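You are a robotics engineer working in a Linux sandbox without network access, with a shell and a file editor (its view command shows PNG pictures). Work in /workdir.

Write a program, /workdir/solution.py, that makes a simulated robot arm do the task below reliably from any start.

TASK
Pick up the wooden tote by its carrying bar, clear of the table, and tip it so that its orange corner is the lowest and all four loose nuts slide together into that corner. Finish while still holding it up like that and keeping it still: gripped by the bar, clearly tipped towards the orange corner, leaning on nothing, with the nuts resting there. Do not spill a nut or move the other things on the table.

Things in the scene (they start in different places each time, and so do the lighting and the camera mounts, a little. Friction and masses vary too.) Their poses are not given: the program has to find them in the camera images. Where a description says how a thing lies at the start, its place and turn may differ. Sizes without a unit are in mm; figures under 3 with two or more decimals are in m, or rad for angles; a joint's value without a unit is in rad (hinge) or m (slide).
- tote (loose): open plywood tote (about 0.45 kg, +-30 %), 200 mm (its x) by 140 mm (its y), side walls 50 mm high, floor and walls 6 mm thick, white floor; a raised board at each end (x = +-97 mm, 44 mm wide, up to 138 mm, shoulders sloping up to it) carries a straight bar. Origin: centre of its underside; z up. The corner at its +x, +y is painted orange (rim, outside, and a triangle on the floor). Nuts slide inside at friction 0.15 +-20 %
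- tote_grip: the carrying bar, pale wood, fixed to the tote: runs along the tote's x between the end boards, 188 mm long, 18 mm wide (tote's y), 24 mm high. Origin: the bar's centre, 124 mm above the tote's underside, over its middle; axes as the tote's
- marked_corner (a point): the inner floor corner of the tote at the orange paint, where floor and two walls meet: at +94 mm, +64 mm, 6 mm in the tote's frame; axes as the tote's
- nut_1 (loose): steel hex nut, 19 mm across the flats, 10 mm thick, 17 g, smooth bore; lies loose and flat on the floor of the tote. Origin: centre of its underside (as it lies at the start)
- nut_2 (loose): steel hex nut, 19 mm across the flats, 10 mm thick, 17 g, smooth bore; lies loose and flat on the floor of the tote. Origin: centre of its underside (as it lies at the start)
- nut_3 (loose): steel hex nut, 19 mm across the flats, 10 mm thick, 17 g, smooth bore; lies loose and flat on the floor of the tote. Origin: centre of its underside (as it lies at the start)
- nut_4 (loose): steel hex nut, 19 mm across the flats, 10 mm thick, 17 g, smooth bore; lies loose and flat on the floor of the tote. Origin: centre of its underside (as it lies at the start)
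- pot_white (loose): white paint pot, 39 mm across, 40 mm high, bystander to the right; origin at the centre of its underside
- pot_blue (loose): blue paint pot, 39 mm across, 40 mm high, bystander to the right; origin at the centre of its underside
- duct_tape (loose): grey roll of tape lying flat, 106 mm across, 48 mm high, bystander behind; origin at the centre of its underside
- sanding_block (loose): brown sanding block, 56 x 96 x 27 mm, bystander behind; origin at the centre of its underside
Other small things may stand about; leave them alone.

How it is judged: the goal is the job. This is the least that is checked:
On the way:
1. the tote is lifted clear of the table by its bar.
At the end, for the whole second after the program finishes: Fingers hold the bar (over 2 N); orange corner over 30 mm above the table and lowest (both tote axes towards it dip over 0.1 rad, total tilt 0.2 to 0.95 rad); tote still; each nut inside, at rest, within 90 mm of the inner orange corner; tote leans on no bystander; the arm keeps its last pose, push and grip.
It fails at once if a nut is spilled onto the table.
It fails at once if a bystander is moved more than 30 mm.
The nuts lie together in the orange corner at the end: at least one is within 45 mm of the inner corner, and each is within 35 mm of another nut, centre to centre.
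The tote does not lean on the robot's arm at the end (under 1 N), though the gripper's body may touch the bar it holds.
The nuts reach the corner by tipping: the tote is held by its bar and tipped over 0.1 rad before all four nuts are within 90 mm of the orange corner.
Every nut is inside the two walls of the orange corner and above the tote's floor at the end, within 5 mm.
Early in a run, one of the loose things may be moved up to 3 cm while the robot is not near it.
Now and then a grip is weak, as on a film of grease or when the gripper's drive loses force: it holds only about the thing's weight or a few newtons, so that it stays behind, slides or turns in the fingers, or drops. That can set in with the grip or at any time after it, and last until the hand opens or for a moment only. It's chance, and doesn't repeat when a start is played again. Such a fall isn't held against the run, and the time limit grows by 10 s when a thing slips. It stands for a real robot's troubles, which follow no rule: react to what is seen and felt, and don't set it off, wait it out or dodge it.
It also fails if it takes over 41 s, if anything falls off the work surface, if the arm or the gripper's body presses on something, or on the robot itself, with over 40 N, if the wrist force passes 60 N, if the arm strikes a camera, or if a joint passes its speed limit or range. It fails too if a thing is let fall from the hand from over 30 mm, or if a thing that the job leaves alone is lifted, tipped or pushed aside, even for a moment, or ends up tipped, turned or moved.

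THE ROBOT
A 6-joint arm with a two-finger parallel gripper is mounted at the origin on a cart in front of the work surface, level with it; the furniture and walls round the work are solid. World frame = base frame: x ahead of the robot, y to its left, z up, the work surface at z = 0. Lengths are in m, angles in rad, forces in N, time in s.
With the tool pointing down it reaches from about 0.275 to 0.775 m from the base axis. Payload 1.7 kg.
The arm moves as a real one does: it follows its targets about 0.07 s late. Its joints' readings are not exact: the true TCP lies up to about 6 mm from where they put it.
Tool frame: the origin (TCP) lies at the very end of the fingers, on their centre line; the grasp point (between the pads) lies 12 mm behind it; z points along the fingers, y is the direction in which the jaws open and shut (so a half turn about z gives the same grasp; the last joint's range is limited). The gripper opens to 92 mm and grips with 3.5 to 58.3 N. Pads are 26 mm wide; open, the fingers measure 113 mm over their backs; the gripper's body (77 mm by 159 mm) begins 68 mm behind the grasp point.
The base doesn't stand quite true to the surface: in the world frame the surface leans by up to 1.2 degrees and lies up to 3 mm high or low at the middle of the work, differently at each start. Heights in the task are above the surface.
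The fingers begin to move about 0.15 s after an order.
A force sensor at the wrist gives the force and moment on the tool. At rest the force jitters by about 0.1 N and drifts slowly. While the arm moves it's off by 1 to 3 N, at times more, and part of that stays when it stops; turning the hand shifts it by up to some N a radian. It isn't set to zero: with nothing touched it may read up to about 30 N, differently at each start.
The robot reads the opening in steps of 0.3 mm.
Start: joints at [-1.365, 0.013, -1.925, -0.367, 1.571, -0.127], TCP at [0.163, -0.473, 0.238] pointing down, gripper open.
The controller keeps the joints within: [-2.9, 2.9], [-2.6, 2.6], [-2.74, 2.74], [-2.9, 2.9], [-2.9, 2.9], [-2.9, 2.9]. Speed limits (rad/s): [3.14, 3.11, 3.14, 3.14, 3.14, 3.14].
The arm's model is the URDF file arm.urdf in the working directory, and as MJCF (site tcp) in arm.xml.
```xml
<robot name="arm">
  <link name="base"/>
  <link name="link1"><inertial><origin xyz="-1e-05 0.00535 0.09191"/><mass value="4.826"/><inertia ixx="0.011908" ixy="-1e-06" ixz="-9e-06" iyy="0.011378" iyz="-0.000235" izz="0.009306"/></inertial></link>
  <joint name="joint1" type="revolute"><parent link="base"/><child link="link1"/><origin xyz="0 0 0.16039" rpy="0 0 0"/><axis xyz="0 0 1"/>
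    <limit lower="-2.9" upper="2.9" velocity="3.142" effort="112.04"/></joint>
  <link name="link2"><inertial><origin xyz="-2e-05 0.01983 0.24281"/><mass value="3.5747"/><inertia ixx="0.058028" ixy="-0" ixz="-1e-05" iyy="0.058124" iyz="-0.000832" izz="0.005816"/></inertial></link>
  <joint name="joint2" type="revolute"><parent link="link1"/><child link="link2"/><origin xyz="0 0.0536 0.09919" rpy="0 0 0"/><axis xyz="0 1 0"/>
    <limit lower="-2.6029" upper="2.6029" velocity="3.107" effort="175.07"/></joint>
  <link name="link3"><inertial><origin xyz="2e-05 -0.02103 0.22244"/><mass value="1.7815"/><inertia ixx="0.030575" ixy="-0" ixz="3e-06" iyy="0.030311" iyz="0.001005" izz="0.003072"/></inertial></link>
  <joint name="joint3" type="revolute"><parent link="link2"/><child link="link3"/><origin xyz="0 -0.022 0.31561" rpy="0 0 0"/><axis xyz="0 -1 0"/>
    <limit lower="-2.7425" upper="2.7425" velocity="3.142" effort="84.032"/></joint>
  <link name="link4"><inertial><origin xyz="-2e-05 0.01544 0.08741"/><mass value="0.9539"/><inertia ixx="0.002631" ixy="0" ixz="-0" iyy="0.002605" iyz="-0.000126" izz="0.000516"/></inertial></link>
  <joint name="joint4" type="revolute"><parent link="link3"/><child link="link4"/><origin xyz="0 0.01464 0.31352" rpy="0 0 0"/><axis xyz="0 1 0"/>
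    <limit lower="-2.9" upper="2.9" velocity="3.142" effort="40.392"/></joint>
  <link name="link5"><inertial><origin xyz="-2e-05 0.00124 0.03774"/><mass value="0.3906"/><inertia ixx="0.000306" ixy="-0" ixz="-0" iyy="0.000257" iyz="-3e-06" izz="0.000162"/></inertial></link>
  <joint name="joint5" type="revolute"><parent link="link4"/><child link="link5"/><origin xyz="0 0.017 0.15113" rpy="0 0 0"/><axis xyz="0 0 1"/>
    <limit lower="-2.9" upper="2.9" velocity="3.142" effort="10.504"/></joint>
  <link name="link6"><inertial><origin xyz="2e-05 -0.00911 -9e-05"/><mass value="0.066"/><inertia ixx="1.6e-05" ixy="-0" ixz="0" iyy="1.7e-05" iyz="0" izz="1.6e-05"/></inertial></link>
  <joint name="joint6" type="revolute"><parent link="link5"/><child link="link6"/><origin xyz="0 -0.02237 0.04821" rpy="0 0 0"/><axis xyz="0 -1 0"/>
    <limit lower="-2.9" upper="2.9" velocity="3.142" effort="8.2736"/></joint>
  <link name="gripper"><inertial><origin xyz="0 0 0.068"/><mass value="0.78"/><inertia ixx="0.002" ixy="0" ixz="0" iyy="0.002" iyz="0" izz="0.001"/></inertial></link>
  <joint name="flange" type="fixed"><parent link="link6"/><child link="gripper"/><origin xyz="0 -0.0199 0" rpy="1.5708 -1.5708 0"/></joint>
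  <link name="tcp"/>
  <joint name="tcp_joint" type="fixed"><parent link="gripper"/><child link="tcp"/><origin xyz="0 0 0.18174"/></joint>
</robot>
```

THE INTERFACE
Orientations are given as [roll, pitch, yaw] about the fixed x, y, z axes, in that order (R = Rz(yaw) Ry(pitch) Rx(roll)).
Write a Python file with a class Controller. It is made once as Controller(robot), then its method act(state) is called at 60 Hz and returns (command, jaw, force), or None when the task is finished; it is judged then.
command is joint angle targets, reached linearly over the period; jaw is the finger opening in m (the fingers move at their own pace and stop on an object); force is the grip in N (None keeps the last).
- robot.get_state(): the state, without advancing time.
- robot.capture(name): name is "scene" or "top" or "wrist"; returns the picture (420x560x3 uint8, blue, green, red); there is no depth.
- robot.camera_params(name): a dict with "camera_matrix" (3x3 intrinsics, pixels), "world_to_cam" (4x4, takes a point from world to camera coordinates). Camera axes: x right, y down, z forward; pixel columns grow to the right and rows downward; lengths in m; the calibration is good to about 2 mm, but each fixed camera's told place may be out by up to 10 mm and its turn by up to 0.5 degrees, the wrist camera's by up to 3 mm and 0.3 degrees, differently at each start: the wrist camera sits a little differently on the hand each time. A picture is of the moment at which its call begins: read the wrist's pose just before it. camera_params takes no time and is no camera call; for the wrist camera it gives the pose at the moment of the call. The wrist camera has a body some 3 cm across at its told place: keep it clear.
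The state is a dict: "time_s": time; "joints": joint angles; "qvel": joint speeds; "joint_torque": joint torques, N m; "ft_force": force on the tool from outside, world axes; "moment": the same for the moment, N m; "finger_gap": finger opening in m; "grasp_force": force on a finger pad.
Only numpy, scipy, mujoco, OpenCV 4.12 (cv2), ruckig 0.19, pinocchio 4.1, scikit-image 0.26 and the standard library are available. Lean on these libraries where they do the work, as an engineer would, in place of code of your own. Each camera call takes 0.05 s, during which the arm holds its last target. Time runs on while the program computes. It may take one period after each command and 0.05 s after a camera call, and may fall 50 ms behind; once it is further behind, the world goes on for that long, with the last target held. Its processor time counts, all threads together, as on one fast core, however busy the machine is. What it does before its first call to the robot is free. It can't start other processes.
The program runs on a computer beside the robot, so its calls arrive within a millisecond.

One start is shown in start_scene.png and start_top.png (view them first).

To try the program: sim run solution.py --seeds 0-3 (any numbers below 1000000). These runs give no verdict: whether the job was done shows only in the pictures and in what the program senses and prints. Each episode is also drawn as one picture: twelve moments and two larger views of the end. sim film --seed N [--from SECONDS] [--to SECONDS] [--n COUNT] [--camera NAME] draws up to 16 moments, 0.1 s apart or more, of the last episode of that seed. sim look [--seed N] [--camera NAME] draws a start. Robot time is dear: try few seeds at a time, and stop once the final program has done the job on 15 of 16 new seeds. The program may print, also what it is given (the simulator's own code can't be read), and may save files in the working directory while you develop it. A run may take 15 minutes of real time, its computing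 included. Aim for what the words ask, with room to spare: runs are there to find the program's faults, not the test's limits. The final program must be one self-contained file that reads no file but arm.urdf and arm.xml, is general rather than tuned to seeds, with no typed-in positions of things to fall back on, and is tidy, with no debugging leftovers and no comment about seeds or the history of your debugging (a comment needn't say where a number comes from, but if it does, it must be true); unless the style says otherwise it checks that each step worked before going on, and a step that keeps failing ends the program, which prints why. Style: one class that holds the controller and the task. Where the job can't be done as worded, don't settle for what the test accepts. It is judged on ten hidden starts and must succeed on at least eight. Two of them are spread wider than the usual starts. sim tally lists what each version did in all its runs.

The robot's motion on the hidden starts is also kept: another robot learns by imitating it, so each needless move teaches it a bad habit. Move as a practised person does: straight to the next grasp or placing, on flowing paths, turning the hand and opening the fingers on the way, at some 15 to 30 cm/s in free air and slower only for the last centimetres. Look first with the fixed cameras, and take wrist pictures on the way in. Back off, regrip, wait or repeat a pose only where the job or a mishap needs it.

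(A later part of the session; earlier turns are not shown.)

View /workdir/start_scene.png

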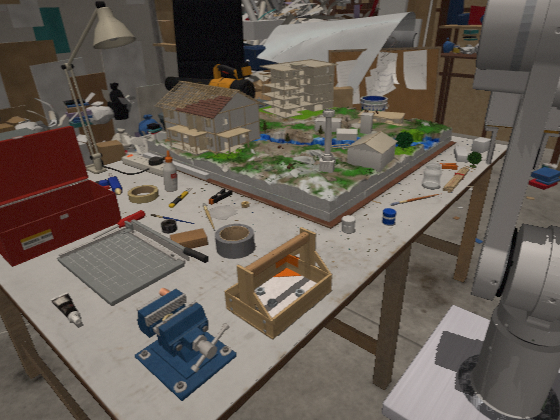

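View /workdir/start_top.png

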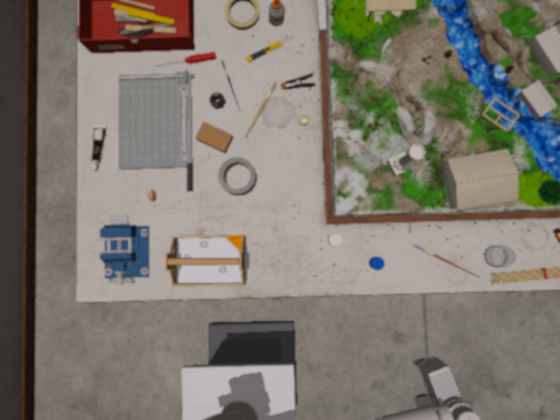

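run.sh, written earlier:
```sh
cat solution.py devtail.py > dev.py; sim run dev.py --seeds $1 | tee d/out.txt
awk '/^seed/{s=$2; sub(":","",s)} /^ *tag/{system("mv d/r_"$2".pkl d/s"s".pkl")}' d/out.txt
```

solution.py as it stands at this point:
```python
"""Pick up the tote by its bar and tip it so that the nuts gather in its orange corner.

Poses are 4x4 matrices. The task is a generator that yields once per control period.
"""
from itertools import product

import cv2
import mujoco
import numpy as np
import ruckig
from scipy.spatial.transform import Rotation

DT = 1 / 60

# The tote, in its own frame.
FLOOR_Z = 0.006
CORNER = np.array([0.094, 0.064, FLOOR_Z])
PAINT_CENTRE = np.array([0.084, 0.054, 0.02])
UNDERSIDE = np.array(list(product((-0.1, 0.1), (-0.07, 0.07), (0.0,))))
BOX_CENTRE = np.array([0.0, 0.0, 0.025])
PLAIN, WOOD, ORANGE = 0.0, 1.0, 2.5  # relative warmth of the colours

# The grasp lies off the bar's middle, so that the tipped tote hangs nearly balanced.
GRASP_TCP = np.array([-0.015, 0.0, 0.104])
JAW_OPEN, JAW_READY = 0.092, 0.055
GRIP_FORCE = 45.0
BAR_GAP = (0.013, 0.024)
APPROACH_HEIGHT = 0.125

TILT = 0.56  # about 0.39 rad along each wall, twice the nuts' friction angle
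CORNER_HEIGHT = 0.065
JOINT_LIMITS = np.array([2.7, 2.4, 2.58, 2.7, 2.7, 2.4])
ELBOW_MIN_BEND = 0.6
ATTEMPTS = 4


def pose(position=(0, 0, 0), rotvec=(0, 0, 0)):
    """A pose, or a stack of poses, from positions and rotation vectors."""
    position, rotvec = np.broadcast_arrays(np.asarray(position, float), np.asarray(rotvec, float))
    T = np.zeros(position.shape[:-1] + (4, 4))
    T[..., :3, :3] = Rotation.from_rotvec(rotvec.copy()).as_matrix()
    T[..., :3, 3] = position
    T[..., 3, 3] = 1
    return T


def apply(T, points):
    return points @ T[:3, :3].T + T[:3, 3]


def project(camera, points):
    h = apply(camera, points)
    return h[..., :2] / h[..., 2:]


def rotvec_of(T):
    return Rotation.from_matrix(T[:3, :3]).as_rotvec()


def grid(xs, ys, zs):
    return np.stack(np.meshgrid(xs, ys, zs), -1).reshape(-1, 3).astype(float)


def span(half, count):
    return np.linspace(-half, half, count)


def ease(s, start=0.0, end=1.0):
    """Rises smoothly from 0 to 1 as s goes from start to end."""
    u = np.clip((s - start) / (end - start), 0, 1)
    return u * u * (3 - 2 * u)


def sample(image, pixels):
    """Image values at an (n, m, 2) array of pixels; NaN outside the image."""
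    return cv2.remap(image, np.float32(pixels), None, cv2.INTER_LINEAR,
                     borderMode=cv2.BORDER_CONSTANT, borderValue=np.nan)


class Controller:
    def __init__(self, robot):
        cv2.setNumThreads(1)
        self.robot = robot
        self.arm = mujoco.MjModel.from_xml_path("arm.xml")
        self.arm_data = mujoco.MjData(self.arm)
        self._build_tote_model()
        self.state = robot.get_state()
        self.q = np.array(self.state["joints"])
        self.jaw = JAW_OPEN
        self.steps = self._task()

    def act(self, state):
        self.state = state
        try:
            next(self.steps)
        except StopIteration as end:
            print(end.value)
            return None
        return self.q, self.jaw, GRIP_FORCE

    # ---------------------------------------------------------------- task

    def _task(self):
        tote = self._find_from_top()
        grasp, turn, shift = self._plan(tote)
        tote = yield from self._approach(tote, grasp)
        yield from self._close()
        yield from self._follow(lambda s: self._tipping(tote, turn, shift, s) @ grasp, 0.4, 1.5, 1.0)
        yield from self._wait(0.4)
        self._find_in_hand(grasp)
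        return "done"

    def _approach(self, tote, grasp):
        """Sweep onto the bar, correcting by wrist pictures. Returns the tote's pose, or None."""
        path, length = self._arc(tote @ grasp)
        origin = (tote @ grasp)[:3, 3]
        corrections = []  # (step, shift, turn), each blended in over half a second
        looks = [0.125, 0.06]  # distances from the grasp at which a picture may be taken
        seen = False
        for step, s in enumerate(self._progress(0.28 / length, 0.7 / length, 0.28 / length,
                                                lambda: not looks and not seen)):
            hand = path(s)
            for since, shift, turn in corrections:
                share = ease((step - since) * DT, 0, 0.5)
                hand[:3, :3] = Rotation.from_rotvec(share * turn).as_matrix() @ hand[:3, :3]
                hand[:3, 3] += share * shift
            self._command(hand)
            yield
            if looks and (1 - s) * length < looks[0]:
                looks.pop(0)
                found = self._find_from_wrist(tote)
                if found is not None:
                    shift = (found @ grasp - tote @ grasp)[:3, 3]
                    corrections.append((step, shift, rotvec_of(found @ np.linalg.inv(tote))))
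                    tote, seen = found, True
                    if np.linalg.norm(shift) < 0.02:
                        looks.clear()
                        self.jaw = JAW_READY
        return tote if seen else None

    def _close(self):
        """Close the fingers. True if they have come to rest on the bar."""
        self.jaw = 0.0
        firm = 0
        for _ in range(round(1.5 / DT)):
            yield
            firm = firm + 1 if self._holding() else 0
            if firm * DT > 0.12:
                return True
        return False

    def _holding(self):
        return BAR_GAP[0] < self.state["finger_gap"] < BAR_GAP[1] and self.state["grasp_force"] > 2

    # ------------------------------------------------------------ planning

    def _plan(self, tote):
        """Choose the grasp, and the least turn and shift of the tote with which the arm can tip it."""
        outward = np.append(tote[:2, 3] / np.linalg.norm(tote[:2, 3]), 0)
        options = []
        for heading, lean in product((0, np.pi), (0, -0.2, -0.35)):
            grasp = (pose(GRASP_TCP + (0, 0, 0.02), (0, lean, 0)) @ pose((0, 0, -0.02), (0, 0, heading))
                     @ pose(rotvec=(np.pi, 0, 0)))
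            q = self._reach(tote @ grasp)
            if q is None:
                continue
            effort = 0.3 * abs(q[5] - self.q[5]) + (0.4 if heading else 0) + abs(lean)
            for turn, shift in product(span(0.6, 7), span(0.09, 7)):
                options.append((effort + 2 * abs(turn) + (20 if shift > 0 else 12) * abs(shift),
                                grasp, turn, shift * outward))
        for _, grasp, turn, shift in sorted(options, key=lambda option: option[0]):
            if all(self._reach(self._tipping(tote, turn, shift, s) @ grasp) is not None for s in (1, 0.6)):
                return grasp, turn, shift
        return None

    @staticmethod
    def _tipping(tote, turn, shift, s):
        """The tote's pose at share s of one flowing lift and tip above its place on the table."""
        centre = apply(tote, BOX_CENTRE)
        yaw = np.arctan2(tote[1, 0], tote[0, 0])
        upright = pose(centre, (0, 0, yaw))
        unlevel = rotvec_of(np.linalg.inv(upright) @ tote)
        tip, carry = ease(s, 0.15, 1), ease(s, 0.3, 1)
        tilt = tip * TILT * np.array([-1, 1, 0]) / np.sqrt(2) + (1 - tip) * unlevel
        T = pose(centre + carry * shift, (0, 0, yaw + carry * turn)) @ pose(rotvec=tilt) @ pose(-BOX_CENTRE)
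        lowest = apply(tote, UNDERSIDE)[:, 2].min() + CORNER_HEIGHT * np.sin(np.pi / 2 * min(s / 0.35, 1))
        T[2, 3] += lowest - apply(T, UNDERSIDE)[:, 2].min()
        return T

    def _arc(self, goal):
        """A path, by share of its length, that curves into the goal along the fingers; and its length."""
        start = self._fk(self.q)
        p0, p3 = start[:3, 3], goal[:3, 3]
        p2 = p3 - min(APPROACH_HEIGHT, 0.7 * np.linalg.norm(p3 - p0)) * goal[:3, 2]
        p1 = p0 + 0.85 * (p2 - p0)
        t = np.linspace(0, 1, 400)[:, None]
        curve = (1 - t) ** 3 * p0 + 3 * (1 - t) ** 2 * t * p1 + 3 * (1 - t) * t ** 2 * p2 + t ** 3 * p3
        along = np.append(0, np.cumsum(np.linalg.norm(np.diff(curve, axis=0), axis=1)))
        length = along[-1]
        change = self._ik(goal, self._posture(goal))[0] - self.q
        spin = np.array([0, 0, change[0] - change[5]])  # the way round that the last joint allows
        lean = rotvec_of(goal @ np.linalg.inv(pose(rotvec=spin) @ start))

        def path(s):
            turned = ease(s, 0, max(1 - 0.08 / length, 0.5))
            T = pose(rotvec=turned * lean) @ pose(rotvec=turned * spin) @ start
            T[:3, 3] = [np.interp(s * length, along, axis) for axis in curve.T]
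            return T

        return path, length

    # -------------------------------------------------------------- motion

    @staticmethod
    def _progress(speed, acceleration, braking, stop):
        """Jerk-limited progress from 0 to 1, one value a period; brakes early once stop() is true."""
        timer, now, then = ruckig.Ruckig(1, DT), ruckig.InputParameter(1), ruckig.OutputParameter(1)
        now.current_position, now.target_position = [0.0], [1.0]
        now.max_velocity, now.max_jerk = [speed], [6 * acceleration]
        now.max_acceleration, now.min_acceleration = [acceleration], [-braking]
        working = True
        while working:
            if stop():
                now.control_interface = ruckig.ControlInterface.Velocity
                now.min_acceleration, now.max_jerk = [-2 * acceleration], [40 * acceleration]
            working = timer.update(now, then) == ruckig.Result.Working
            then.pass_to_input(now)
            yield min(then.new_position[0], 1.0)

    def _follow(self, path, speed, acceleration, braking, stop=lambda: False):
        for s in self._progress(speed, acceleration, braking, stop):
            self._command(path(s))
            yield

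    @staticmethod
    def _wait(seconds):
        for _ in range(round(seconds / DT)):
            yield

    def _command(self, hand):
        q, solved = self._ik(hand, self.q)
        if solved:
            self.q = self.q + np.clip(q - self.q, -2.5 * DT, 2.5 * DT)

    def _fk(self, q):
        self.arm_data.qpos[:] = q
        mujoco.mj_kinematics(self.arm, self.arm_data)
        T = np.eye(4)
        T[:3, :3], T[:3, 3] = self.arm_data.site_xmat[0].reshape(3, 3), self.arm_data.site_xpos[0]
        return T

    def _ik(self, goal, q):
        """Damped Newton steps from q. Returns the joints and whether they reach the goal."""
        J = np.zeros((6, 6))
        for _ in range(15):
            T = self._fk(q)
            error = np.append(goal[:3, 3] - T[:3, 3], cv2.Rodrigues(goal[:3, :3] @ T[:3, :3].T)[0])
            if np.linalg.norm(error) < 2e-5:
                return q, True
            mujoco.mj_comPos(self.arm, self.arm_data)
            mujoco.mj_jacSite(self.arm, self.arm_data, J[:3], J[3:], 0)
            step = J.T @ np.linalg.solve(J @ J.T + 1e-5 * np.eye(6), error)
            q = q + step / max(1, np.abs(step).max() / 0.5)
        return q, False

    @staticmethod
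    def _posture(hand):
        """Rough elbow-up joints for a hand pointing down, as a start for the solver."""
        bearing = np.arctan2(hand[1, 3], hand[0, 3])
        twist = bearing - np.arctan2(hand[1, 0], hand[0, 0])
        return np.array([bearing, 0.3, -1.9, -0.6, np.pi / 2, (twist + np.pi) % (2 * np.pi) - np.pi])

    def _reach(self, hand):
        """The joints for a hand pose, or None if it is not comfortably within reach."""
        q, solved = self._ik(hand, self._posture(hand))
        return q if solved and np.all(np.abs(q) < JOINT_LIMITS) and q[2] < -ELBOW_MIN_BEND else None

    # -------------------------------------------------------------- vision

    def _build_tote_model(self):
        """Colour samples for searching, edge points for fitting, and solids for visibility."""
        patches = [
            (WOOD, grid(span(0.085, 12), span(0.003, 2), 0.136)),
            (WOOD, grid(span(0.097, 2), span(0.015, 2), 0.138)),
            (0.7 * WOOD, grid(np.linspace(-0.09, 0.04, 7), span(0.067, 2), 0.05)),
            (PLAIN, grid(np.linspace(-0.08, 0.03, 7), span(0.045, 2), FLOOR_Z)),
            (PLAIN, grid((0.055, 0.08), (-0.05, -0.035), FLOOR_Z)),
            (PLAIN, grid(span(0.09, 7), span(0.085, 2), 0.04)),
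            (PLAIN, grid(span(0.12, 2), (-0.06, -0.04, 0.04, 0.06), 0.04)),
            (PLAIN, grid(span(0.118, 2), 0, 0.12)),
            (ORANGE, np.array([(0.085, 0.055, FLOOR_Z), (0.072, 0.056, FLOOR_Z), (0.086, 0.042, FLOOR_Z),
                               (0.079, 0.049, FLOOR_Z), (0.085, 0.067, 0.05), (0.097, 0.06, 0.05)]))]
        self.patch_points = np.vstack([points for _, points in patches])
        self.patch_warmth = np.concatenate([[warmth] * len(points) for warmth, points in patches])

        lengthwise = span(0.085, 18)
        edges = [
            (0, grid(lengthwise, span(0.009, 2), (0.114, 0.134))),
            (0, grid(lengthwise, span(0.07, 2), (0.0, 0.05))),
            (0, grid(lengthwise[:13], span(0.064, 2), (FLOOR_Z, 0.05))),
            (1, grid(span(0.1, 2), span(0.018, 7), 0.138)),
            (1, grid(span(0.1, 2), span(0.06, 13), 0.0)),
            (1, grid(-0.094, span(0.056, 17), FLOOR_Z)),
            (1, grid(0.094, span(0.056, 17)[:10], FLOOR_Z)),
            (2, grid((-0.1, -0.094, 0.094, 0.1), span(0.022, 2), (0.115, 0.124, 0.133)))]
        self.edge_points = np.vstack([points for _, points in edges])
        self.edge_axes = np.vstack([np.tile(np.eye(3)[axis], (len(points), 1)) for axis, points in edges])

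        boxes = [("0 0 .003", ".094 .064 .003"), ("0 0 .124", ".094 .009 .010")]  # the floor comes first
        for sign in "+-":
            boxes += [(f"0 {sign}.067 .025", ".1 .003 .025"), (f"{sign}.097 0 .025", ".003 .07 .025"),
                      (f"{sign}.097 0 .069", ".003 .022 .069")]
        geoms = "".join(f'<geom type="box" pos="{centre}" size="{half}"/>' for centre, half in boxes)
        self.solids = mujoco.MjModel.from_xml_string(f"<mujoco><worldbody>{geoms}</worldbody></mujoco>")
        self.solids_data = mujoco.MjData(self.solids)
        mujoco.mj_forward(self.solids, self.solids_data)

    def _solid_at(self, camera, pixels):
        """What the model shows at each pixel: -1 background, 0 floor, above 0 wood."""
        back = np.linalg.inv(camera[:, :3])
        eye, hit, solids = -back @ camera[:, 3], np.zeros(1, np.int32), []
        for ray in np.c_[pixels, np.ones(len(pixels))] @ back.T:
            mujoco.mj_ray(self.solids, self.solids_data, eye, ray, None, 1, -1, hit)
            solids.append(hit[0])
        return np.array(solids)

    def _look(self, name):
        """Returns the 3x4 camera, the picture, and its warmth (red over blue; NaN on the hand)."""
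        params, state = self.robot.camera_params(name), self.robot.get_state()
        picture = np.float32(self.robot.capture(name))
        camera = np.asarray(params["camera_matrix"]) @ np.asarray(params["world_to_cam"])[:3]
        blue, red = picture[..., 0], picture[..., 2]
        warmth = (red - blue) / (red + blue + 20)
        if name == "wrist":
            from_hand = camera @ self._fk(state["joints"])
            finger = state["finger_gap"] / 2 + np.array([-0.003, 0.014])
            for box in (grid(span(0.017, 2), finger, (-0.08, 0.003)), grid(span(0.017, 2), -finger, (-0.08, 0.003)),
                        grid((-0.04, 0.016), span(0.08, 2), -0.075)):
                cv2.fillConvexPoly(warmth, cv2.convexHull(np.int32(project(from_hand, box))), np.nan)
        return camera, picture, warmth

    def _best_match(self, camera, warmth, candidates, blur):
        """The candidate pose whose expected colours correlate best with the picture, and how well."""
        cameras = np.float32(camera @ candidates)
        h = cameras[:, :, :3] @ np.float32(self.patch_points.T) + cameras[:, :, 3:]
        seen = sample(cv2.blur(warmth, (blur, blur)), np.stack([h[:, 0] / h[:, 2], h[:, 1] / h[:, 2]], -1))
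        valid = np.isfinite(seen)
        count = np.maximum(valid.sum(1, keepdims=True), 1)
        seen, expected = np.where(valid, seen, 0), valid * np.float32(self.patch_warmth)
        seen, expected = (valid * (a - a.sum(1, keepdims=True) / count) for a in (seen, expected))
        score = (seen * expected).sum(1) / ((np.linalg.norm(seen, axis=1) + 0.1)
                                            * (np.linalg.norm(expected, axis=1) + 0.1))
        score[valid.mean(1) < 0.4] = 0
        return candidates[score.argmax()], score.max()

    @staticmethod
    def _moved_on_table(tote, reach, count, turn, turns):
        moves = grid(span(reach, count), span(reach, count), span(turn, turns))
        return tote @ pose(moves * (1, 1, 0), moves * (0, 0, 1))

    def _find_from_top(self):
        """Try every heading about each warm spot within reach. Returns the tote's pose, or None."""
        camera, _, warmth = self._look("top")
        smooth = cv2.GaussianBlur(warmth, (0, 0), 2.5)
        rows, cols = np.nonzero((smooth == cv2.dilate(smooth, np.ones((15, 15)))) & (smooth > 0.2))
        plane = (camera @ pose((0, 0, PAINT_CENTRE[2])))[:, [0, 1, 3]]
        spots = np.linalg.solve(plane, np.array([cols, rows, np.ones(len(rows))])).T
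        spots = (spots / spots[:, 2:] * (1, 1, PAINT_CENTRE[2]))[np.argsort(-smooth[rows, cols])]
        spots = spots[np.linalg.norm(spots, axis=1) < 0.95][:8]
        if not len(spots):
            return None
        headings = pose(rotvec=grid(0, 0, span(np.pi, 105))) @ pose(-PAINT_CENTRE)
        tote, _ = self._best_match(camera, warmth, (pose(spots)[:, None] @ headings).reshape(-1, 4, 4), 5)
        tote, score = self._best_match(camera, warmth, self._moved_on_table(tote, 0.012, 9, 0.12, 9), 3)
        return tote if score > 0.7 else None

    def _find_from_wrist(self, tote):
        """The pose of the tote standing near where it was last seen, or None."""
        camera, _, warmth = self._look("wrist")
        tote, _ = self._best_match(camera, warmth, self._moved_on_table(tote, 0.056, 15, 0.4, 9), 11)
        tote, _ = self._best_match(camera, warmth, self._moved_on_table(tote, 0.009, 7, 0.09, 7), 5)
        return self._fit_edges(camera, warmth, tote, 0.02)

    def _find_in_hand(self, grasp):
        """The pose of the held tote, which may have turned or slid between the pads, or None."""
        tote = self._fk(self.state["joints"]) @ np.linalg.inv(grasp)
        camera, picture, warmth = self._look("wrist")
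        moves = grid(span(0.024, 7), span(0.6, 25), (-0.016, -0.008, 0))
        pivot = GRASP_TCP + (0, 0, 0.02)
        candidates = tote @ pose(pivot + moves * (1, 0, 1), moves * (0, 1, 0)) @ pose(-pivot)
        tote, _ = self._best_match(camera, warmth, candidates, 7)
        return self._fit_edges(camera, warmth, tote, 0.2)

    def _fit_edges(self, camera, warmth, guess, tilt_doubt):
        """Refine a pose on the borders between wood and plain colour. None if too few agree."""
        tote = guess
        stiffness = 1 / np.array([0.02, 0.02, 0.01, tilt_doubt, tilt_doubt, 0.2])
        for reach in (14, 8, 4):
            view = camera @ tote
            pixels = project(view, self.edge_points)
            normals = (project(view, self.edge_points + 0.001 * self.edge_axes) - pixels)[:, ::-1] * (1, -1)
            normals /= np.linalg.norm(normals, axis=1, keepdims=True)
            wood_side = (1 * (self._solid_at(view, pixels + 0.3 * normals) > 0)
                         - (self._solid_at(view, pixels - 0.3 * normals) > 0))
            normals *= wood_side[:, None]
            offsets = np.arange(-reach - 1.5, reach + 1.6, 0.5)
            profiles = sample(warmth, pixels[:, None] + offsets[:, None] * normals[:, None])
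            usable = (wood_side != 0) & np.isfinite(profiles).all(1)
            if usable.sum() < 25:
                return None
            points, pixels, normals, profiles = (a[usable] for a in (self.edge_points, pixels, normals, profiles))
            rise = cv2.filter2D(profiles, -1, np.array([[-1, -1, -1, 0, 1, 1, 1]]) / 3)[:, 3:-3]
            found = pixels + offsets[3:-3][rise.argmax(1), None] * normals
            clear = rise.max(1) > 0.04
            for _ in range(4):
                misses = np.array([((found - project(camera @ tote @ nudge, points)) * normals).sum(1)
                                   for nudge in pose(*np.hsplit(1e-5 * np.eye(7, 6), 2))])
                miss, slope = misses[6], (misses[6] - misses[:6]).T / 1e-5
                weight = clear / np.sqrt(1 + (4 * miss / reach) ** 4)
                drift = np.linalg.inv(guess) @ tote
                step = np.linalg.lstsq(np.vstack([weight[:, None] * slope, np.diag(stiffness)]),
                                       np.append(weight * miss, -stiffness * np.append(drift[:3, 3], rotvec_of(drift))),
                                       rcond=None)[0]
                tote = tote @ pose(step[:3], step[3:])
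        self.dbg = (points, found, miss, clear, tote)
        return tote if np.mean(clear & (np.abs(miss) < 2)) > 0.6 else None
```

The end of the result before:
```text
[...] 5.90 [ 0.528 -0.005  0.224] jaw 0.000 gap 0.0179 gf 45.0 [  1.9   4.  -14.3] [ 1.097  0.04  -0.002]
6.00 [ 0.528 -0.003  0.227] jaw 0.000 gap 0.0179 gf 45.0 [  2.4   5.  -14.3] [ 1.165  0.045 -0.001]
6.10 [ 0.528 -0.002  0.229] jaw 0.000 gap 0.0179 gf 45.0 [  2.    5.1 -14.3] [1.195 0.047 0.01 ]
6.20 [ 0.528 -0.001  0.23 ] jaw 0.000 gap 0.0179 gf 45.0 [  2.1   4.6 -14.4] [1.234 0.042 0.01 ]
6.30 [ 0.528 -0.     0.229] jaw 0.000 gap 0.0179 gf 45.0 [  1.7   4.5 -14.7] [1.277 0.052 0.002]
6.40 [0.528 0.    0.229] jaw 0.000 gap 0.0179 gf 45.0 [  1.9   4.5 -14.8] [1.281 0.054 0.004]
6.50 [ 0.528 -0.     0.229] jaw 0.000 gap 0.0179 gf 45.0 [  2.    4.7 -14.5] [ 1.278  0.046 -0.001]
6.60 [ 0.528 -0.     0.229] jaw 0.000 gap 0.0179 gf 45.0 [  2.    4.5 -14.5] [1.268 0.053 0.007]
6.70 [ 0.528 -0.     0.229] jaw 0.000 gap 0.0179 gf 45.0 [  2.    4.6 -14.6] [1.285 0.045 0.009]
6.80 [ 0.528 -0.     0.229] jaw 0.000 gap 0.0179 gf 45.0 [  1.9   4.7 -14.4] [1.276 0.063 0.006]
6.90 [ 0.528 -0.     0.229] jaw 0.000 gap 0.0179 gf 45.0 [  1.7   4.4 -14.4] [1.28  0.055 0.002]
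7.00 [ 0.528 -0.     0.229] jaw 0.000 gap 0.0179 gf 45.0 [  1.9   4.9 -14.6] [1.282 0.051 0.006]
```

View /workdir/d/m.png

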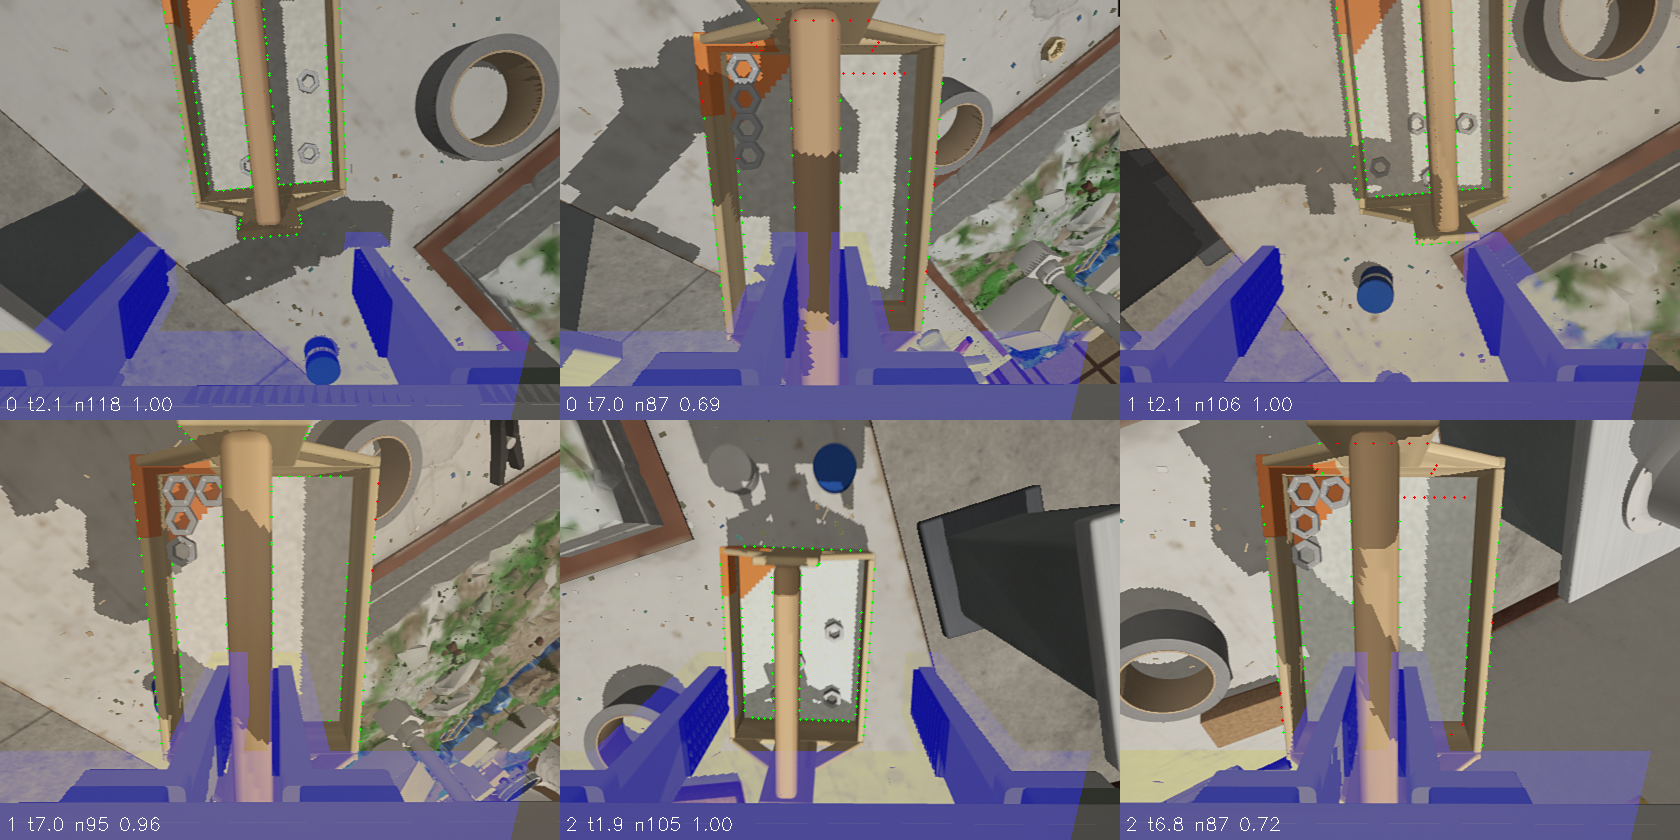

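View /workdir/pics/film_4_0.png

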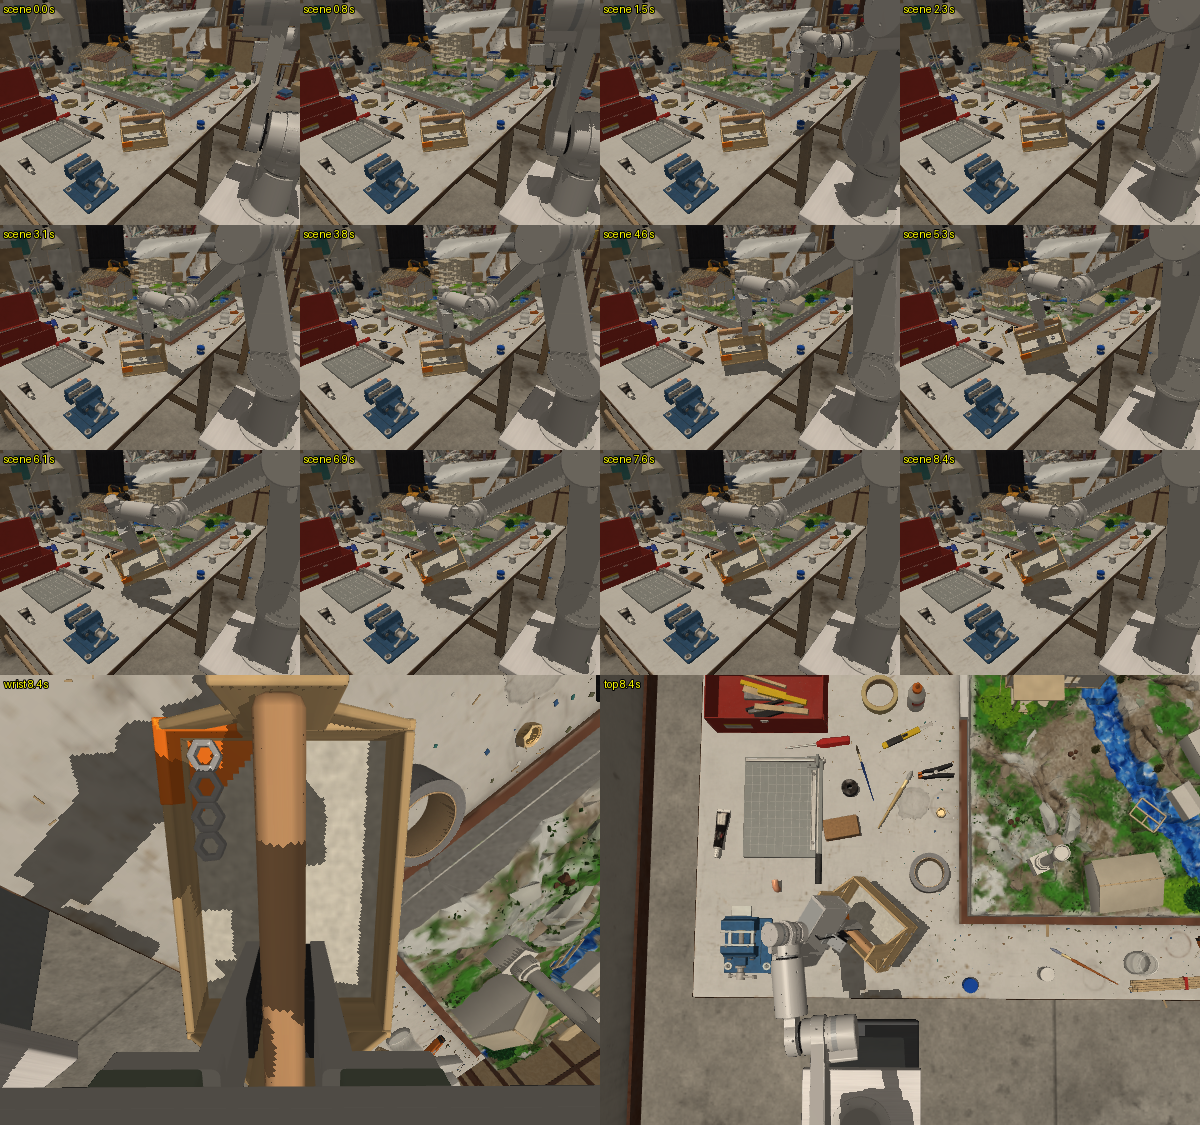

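```bash
cd /workdir; cat > ed.py <<'E'
s=open('solution.py').read()
a=s.index("    def _task(self):"); b=s.index("    # ------------------------------------------------------------ planning")
s=s[:a]+'''    def _task(self):
        """The whole job; returns the message to end with."""
        tote = self._find_from_top()
        if tote is None:
            tote = self._find_from_top()
        for attempt in range(1, ATTEMPTS + 1):
            if tote is None:
                return "Stopped: the tote is not to be seen standing on the table."
            plan = self._plan(tote)
            if plan is None:
                return "Stopped: the arm cannot grasp and tip the tote where it stands."
            grasp, turn, shift = plan
            tote, trouble = yield from self._approach(tote, grasp)
            trouble = trouble or (yield from self._close())
            trouble = trouble or (yield from self._lift_and_tip(partial(self._tipping, tote, turn, shift), grasp))
            if not trouble:
                if self._nuts_gathered():
                    return "Done: the tote is held tipped, with the nuts in its orange corner."
                return "Stopped: the tote is held tipped, but the nuts are not seen together in its corner."
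            if attempt == ATTEMPTS:
                return f"Stopped after {ATTEMPTS} tries: {trouble}."
            print(f"Trying again: {trouble}.")
            tote = yield from self._let_go_and_find(tote)

    def _approach(self, tote, grasp):
        """Sweep onto the bar, correcting by wrist pictures. Returns the tote's pose and any trouble."""
        if not self._may_approach(tote @ grasp):
            yield from self._back_off()
        path, length, pace = self._arc(tote @ grasp)
        looks = [distance for distance in LOOK_DISTANCES if distance < length]
        seen = not looks  # a short approach starts from a fresh wrist picture
        corrections = []  # (step, shift, turn), each blended in over half a second
        free_force, trouble = np.array(self.state["ft_force"]), None
        for step, s in enumerate(self._progress(pace, 2.5 * pace, pace, lambda: trouble)):
            hand = path(s)
            for since, shift, turn in corrections:
                share = ease((step - since) * DT, 0, 0.5)
                hand[:3, :3] = Rotation.from_rotvec(share * turn).as_matrix() @ hand[:3, :3]
                hand[:3, 3] += share * shift
            self._command(hand)
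            yield
            push = self.state["ft_force"] - free_force
            free_force += push * DT  # follows the sensor's slow drift
            if np.linalg.norm(push) > BUMP_FORCE:
                trouble = "the hand touched something on its way in"
            if trouble:
                continue
            remaining = (1 - s) * length
            if looks and remaining < looks[0]:
                looks.pop(0)
                found = self._find_from_wrist(tote)
                if found is not None:
                    shift = (found @ grasp - tote @ grasp)[:3, 3]
                    corrections.append((step, shift, rotvec_of(found @ inv(tote))))
                    tote, seen = found, True
                    if np.linalg.norm(shift) < 0.02:
                        looks.clear()
                elif not looks and not seen:
                    trouble = "the wrist camera does not find the tote"
            elif remaining < 0.002:
                self.jaw = 0.0  # the fingers start late, as the hand arrives
            elif corrections and not looks:
                self.jaw = JAW_READY
        return tote, trouble

    def _close(self):
        """Close the fingers firmly on the bar. Returns any trouble."""
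        self.jaw = 0.0
        firm = 0
        for _ in range(round(0.9 / DT)):
            yield
            firm = firm + 1 if self._grip_firm() else 0
            if firm * DT > 0.06:
                return None
        return "the grip is weak" if self._bar_in_hand() else "the fingers missed the bar"

    def _lift_and_tip(self, tipping, grasp):
        """Lift and tip, and further if the nuts need it. After a slip, set down and return the trouble."""
        share = 0.0
        for goal in (1.0, STEEP_SHARE):
            share = yield from self._carry(lambda s: tipping(s) @ grasp, share, goal, lambda: not self._grip_firm())
            held = self._find_in_hand(grasp)
            earlier = held
            if self._grip_firm():
                yield from self._wait(SETTLE_TIME, lambda: not self._grip_firm())
                held = self._find_in_hand(grasp)
            if not self._bar_in_hand():
                return "the bar slipped out of the fingers"
            if not (self._grip_firm() and self._hold_good(held, earlier)):
                yield from self._set_down(tipping, share, grasp, held)
                return "the grip gave way"
            if self._nuts_gathered():
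                break
        return None

    def _set_down(self, tipping, share, grasp, held):
        """Take the tote, as it now sits in the hand, back down until the table bears it."""
        if share < 0.01:
            return
        hanging = self.state["ft_force"][2]
        yield from self._carry(lambda s: tipping(s) @ between(grasp, held, ease(s, share, share / 3)), share, 0.0,
                               lambda: self.state["ft_force"][2] - hanging > BUMP_FORCE or not self._bar_in_hand())

    def _let_go_and_find(self, tote):
        """Open the hand and find the tote again, backing away no further than it takes to see it."""
        self.jaw = JAW_OPEN
        yield from self._wait(1.0, lambda: self.state["finger_gap"] > JAW_OPEN - 0.003)
        found = self._find_from_wrist(tote)
        if found is None:
            yield from self._back_off()
            found = self._find_from_wrist(tote)
        if found is None:
            path, _, pace = self._arc(self.home)
            yield from self._follow(path, pace)
            found = self._find_from_top()
        return found

    def _back_off(self):
        """Rise clear of the tote, ending with the fingers pointing down."""
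        hand = self._fk(self.q)
        above = pose((*hand[:2, 3], CLEAR_HEIGHT + 0.06), (0, 0, heading_of(hand))) @ pose(rotvec=(np.pi, 0, 0))
        yield from self._follow(lambda s: between(hand, above, s), 1.5)

    # -------------------------------------------------------------- checks

    def _bar_in_hand(self):
        return BAR_GAP[0] < self.state["finger_gap"] < BAR_GAP[1]

    def _grip_firm(self):
        return self._bar_in_hand() and self.state["grasp_force"] > GRIP_FORCE / 3

    def _may_approach(self, goal):
        """True if the hand is above the tote, or its fingers are already in line with the bar."""
        hand = self._fk(self.q)
        offset = inv(goal) @ hand
        in_line = abs(offset[0, 3]) < 0.05 and abs(offset[1, 3]) < 0.025 and offset[1, 1] > 0.95
        return in_line or hand[2, 3] > CLEAR_HEIGHT

    def _hold_good(self, held, earlier):
        """True if the tote sits still and deep between the pads, well tipped and clear of the table."""
        hand = self._fk(self.state["joints"])
        tote = hand @ inv(held)
        creep = np.linalg.norm(apply(inv(held), CORNER) - apply(inv(earlier), CORNER))
        return (creep < 0.003 and apply(inv(held), GRASP_POINT)[2] < -0.006
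                and tote[2, :2].max() < -0.22 and np.arccos(tote[2, 2]) < 0.85
                and apply(tote, UNDERSIDE)[:, 2].min() > 0.045)

    def _nuts_gathered(self):
        """Judges the last in-hand picture, in which the bar may hide two nuts along the end wall."""
        distances = np.linalg.norm(self.nuts - CORNER[:2], axis=1)
        return len(distances) >= 2 and distances.min() < 0.04 and distances.max() < 0.085

'''+s[b:]
def R(a,b):
    global s
    assert a in s,a
    s=s.replace(a,b)
R("from itertools","from functools import partial\nfrom itertools")
R("from scipy.spatial.transform import Rotation","from numpy.linalg import inv\nfrom scipy.spatial.transform import Rotation\nfrom skimage.feature import peak_local_max")
s=s.replace("np.linalg.inv","inv")
R("GRASP_TCP = np.array([-0.015, 0.0, 0.104])","GRASP_POINT = np.array([-0.015, 0.0, 0.124])\nGRASP_DEPTH = 0.02  # of the fingertips past the bar's centre")
R("pose(GRASP_TCP + (0, 0, 0.02), (0, lean, 0)) @ pose((0, 0, -0.02),","pose(GRASP_POINT, (0, lean, 0)) @ pose((0, 0, -GRASP_DEPTH),")
R("BAR_GAP = (0.013, 0.024)\nAPPROACH_HEIGHT = 0.125\n","""BAR_GAP = (0.012, 0.032)

TRAVEL_SPEED = 0.28
APPROACH_HEIGHT = 0.125
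CLEAR_HEIGHT = 0.18  # fingertips above this pass over the tote
LOOK_DISTANCES = (0.115, 0.06)  # from the grasp; the second is used only if the first leaves doubt
BUMP_FORCE = 12.0
""")
R("CORNER_HEIGHT = 0.065\n","STEEP_SHARE = 1.25  # of the tipping path, for nuts that hang back\nCORNER_HEIGHT = 0.065\nSETTLE_TIME = 0.25\n")
R("PLAIN, WOOD","NUT_TOP, NUT_RADII = FLOOR_Z + 0.01, (0.006, 0.01)  # bore and outline\nPLAIN, WOOD")
R("def grid(",'''def heading_of(T):
    return np.arctan2(T[1, 0], T[0, 0])


def between(a, b, share):
    change = inv(a) @ b
    return a @ pose(share * change[:3, 3], share * rotvec_of(change))


def grid(''')
R("        self.jaw = JAW_OPEN\n        self.steps","        self.home = self._fk(self.q)\n        self.jaw = JAW_OPEN\n        self.nuts = np.empty((0, 2))\n        self.steps")
R("        yaw = np.arctan2(tote[1, 0], tote[0, 0])","        yaw = heading_of(tote)")
R("np.arctan2(hand[1, 0], hand[0, 0])","heading_of(hand)")
R("        tip, carry = ease(s, 0.15, 1), ease(s, 0.3, 1)","        tip, carry = ease(s, 0.15, 0.45) * (s - 0.15) / 0.85, ease(s, 0.3, 1)")
R('''"""A path, by share of its length, that curves into the goal along the fingers; and its length."""''','''"""A path that curves into the goal along the fingers, its length, and its pace (share a second)."""''')
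R('''
        def path(s):
            turned = ease(s, 0, max(1 - 0.08 / length, 0.5))''','''        turned_by = max(1 - 0.08 / length, 0.6)
        angle = np.linalg.norm(spin) + np.linalg.norm(lean)

        def path(s):
            turned = ease(s, 0, turned_by)''')
R("        return path, length\n","        return path, length, TRAVEL_SPEED / max(length, 0.2 * angle / turned_by)\n")
a=s.index("    def _follow("); b=s.index("    def _command(")
s=s[:a]+'''    def _follow(self, path, pace):
        for s in self._progress(pace, 2.5 * pace, 2.5 * pace, lambda: False):
            self._command(path(s))
            yield

    def _carry(self, path, start, end, stop):
        """Move the loaded hand between two shares of the tipping path. Returns the share reached."""
        pace = 0.5 / abs(end - start)
        for s in self._progress(pace, 3 * pace, 2.5 * pace, stop):
            share = start + s * (end - start)
            self._command(path(share))
            yield
        return share

    @staticmethod
    def _wait(seconds, until):
        for _ in range(round(seconds / DT)):
            yield
            if until():
                return

'''+s[b:]
R("cv2.blur(warmth, (blur, blur))","cv2.GaussianBlur(warmth, (blur, blur), blur / 3)")
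R("            (PLAIN, grid(np.linspace(-0.08, 0.03, 7), span(0.045, 2), FLOOR_Z)),\n            (PLAIN, grid((0.055, 0.08), (-0.05, -0.035), FLOOR_Z)),",
"            (0.7 * WOOD, grid(span(0.097, 2), (-0.055, -0.045, -0.035), 0.04)),\n            (0.7 * WOOD, grid(-0.097, (0.035, 0.045, 0.055), 0.04)),\n            (PLAIN, grid(np.linspace(-0.085, 0.03, 7), span(0.045, 2), FLOOR_Z)),\n            (PLAIN, grid((0.055, 0.085), (-0.05, -0.04), FLOOR_Z)),")
a=s.index("    def _find_in_hand("); b=s.index("    def _fit_edges(")
s=s[:a]+'''    def _find_in_hand(self, grasp):
        """The grasp as it is now, after any turning or sliding between the pads. Also notes the nuts."""
        self.nuts = np.empty((0, 2))
        if not self._bar_in_hand():
            return grasp
        hand = self._fk(self.robot.get_state()["joints"])
        camera, picture, warmth = self._look("wrist")
        moves = grid(span(0.018, 7), span(0.6, 31), (-0.024, -0.016, -0.008, 0))
        slips = pose(GRASP_POINT + moves * (1, 0, 1), moves * (0, 1, 0)) @ pose(-GRASP_POINT)
        tote, _ = self._best_match(camera, warmth, hand @ inv(grasp) @ slips, 7)
        tote = self._fit_edges(camera, warmth, tote, 0.2)
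        if tote is None:
            return grasp
        self.nuts = self._find_nuts(camera @ tote, picture, warmth)
        return inv(tote) @ hand

    @staticmethod
    def _find_nuts(view, picture, warmth):
        """The x, y in the tote of each visible nut: two concentric rings of edges on a map of the floor."""
        cell = 0.001
        x, y = np.meshgrid(span(0.1, 201), span(0.07, 141))
        pixels = project(view, np.dstack([x, y, np.full_like(x, NUT_TOP)]))
        floor = np.log(sample(cv2.GaussianBlur(picture, (0, 0), 0.7), pixels) + 20)
        floor[np.isnan(sample(warmth, pixels))] = np.nan
        dy, dx = np.nan_to_num(np.gradient(floor, axis=(0, 1)))
        edges = ((dx + 1j * dy) ** 2).mean(2)  # doubled angles: light and dark rims count alike
        edges /= np.abs(edges) + 0.015 ** 2
        u, v = np.meshgrid(span(13 * cell, 27), span(13 * cell, 27))
        rings = []
        for radius in NUT_RADII:
            ring = np.exp(-((np.hypot(u, v) - radius) / cell) ** 2)
            ring = ring / ring.sum() * np.exp(2j * np.arctan2(v, u))
            rings.append(cv2.filter2D(edges.real, -1, ring.real) + cv2.filter2D(edges.imag, -1, ring.imag))
        score = np.minimum(*rings)
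        Controller.sc = (score, floor, rings)
        rows, cols = peak_local_max(score, min_distance=10, threshold_abs=0.25, exclude_border=12).T
        return np.c_[x[rows, cols], y[rows, cols]]

'''+s[b:]
R("for reach in (14, 8, 4)","for reach in (16, 8, 4)")
open('solution.py','w').write(s)
E
python3 ed.py
cat >> devtail.py <<'E'
    def _find_in_hand(s,g):
        t=_t.process_time(); r=super()._find_in_hand(g); print('   nuts',(1000*np.linalg.norm(s.nuts-CORNER[:2],axis=1)).round(),'cpu %.3f'%(_t.process_time()-t)); return r
np.set_printoptions(suppress=True)
E
bash run.sh 3-10
```

```text
seed 3: ran (7.65 s)
  peaks (forces smoothed over 0.04 s; joint_speed as a share of its limit): {'wrist_N': 5.86, 'joint_speed': 0.42}
  printed:
    tag 1086178
    top [0.466  0.0063] yaw -2.08 plan (array([1., 0., 0.]), (np.float64(0.0), array([0., 0., 0.])))
    t 2.25 tote [0.4718 0.0133 0.0005] yaw -2.08 dip [ 0.03  -0.029] low -0.004 tcp [ 0.0529 -0.0006  0.2064]
    t 6.00 tote [0.4666 0.0261 0.1222] yaw -2.16 dip [0.38  0.382] low 0.059 tcp [-0.0158 -0.0005  0.1055]
       nuts [13. 33. 53. 34.] cpu 0.021
    t 6.30 tote [0.4667 0.0255 0.1224] yaw -2.16 dip [0.381 0.382] low 0.059 tcp [-0.0158 -0.0005  0.1055]
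       nuts [14. 33. 53. 34.] cpu 0.022
    Done: the tote is held tipped, with the nuts in its orange corner.
seed 4: ran (7.73 s)
  peaks (forces smoothed over 0.04 s; joint_speed as a share of its limit): {'wrist_N': 6.92, 'joint_speed': 0.31}
  printed:
    tag 986021
    top [0.5024 0.0462] yaw 1.12 plan (array([1., 0., 0.]), (np.float64(0.0), array([0., 0., 0.])))
    t 2.33 tote [0.5107 0.0468 0.004 ] yaw 1.12 dip [ 0.015 -0.002] low 0.002 tcp [-0.0867  0.0181  0.1991]
    t 6.08 tote [0.5098 0.0264 0.1351] yaw 1.05 dip [0.385 0.378] low 0.072 tcp [-0.0044 -0.0004  0.105 ]
       nuts [17. 58. 36.] cpu 0.020
    t 6.38 tote [0.5097 0.0262 0.1346] yaw 1.05 dip [0.386 0.377] low 0.071 tcp [-0.0044 -0.0004  0.1051]
       nuts [17. 58. 37.] cpu 0.021
    Done: the tote is held tipped, with the nuts in its orange corner.
seed 5: ran (7.57 s)
  peaks (forces smoothed over 0.04 s; joint_speed as a share of its limit): {'wrist_N': 7.21, 'joint_speed': 0.21}
  printed:
    tag 1018031
    top [ 0.5651 -0.0708] yaw 0.42 plan (array([1., 0., 0.]), (np.float64(0.0), array([ 0., -0.,  0.])))
    t 2.15 tote [ 0.5774 -0.07    0.0023] yaw 0.43 dip [-0.004 -0.01 ] low 0.001 tcp [-0.0875 -0.0153  0.2053]
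    t 5.92 tote [ 0.5743 -0.0818  0.128 ] yaw 0.35 dip [0.371 0.376] low 0.066 tcp [-0.0158  0.0004  0.1053]
       nuts [14. 32. 72. 51.] cpu 0.025
    t 6.22 tote [ 0.5744 -0.082   0.1281] yaw 0.35 dip [0.37  0.381] low 0.066 tcp [-0.0159  0.0001  0.1053]
       nuts [14. 34. 72. 52.] cpu 0.021
    Done: the tote is held tipped, with the nuts in its orange corner.
seed 6: ran (7.78 s)
  peaks (forces smoothed over 0.04 s; joint_speed as a share of its limit): {'wrist_N': 6.55, 'joint_speed': 0.36}
  printed:
    tag 1385160
    top [ 0.6036 -0.0612] yaw -1.99 plan (array([1., 0., 0.]), (np.float64(0.0), array([ 0., -0.,  0.])))
    t 2.37 tote [ 0.6095 -0.0583  0.0087] yaw -2.00 dip [0.012 0.006] low 0.007 tcp [ 0.0499 -0.0321  0.1972]
    t 6.13 tote [ 0.6039 -0.0454  0.1343] yaw -2.07 dip [0.38  0.374] low 0.072 tcp [-0.0161  0.0008  0.106 ]
       nuts [15. 34. 32. 51.] cpu 0.022
    t 6.43 tote [ 0.6036 -0.0463  0.1337] yaw -2.07 dip [0.381 0.376] low 0.071 tcp [-0.016   0.0008  0.1062]
       nuts [14. 34. 30. 51.] cpu 0.023
    Done: the tote is held tipped, with the nuts in its orange corner.
seed 7: ran (7.82 s)
  peaks (forces smoothed over 0.04 s; joint_speed as a share of its limit): {'wrist_N': 5.67, 'joint_speed': 0.32}
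  printed:
    tag 1298371
    top [ 0.5775 -0.0153] yaw -1.63 plan (array([1., 0., 0.]), (np.float64(0.0), array([ 0., -0.,  0.])))
    t 2.42 tote [ 0.5829 -0.0179  0.0084] yaw -1.62 dip [ 0.028 -0.007] low 0.005 tcp [ 0.0279 -0.0463  0.1973]
    t 6.17 tote [ 0.5749 -0.0065  0.1318] yaw -1.69 dip [0.385 0.37 ] low 0.069 tcp [-0.0156 -0.0007  0.1065]
       nuts [53. 15. 32. 34.] cpu 0.020
    t 6.47 tote [ 0.5745 -0.0082  0.1314] yaw -1.69 dip [0.386 0.371] low 0.068 tcp [-0.0155 -0.0006  0.1064]
       nuts [53. 32. 14. 34.] cpu 0.022
    Done: the tote is held tipped, with the nuts in its orange corner.
seed 8: ran (7.65 s)
  peaks (forces smoothed over 0.04 s; joint_speed as a share of its limit): {'wrist_N': 5.86, 'joint_speed': 0.38}
  printed:
    tag 1081236
    top [0.4753 0.0346] yaw 1.36 plan (array([1., 0., 0.]), (np.float64(0.0), array([0., 0., 0.])))
    t 2.25 tote [0.4786 0.0416 0.0025] yaw 1.37 dip [0.017 0.007] low 0.000 tcp [-0.0863  0.0247  0.2018]
    t 6.00 tote [0.4852 0.0336 0.1289] yaw 1.29 dip [0.374 0.382] low 0.066 tcp [-0.0162 -0.0012  0.1041]
       nuts [ 16.  31.  70.  49.  34. 122.] cpu 0.021
    t 6.30 tote [0.485  0.0332 0.128 ] yaw 1.29 dip [0.376 0.381] low 0.065 tcp [-0.0162 -0.0012  0.1042]
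       nuts [16. 31. 70. 49. 34.] cpu 0.023
    Done: the tote is held tipped, with the nuts in its orange corner.
seed 9: ran (10.45 s)
  peaks (forces smoothed over 0.04 s; joint_speed as a share of its limit): {'wrist_N': 7.38, 'joint_speed': 0.5}
  printed:
    tag 985850
    top [ 0.5325 -0.1126] yaw 1.75 plan (array([1., 0., 0.]), (np.float64(0.0), array([ 0., -0.,  0.])))
    t 2.33 tote [ 0.5269 -0.1158  0.0054] yaw 1.78 dip [ 0.016 -0.001] low 0.004 tcp [-0.0451  0.0457  0.2005]
       nuts [] cpu 0.000
    Trying again: the bar slipped out of the fingers.
    t 4.98 tote [ 0.5259 -0.1159  0.0049] yaw 1.78 dip [ 0.007 -0.007] low 0.004 tcp [-0.0142  0.0001  0.1573]
    top [ 0.5259 -0.1159] yaw 1.78 plan (array([1., 0., 0.]), (np.float64(0.0), array([ 0., -0.,  0.])))
    t 8.80 tote [ 0.5375 -0.1235  0.1324] yaw 1.70 dip [0.39  0.377] low 0.069 tcp [-0.0164  0.0011  0.105 ]
       nuts [16. 31. 49. 68.] cpu 0.022
    t 9.10 tote [ 0.5377 -0.1224  0.1319] yaw 1.70 dip [0.391 0.376] low 0.068 tcp [-0.0164  0.0012  0.1048]
       nuts [14. 31. 49. 69.] cpu 0.022
    Done: the tote is held tipped, with the nuts in its orange corner.
seed 10: ran (8.82 s)
  peaks (forces smoothed over 0.04 s; joint_speed as a share of its limit): {'wrist_N': 6.19, 'joint_speed': 0.46}
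  printed:
    tag 1139248
    top [ 0.4734 -0.0783] yaw -2.20 plan (array([1., 0., 0.]), (np.float64(0.0), array([ 0., -0.,  0.])))
    t 2.03 tote [ 0.4797 -0.0874  0.0062] yaw -2.19 dip [ 0.011 -0.002] low 0.005 tcp [ 0.0399 -0.0141  0.2008]
    fit failed at 5.7833
       nuts [] cpu 0.011
    fit failed at 6.0833
       nuts [] cpu 0.011
    t 7.17 tote [ 0.471  -0.0803  0.1401] yaw -2.32 dip [0.475 0.479] low 0.062 tcp [-0.0269 -0.0023  0.1061]
       nuts [38. 25. 46. 68.] cpu 0.021
    t 7.47 tote [ 0.4711 -0.0801  0.1402] yaw -2.32 dip [0.477 0.479] low 0.062 tcp [-0.027  -0.0023  0.1061]
       nuts [38. 25. 46. 67.] cpu 0.019
    Done: the tote is held tipped, with the nuts in its orange corner.
seed 3 drawn, picture: /workdir/pics/film_12_3.png
seed 4 drawn, picture: /workdir/pics/film_12_4.png
seed 5 drawn, picture: /workdir/pics/film_12_5.png
seed 6 drawn, picture: /workdir/pics/film_12_6.png
seed 7 drawn, picture: /workdir/pics/film_12_7.png
seed 8 drawn, picture: /workdir/pics/film_12_8.png
seed 9 drawn, picture: /workdir/pics/film_12_9.png
seed 10 drawn, picture: /workdir/pics/film_12_10.png
8 run
```

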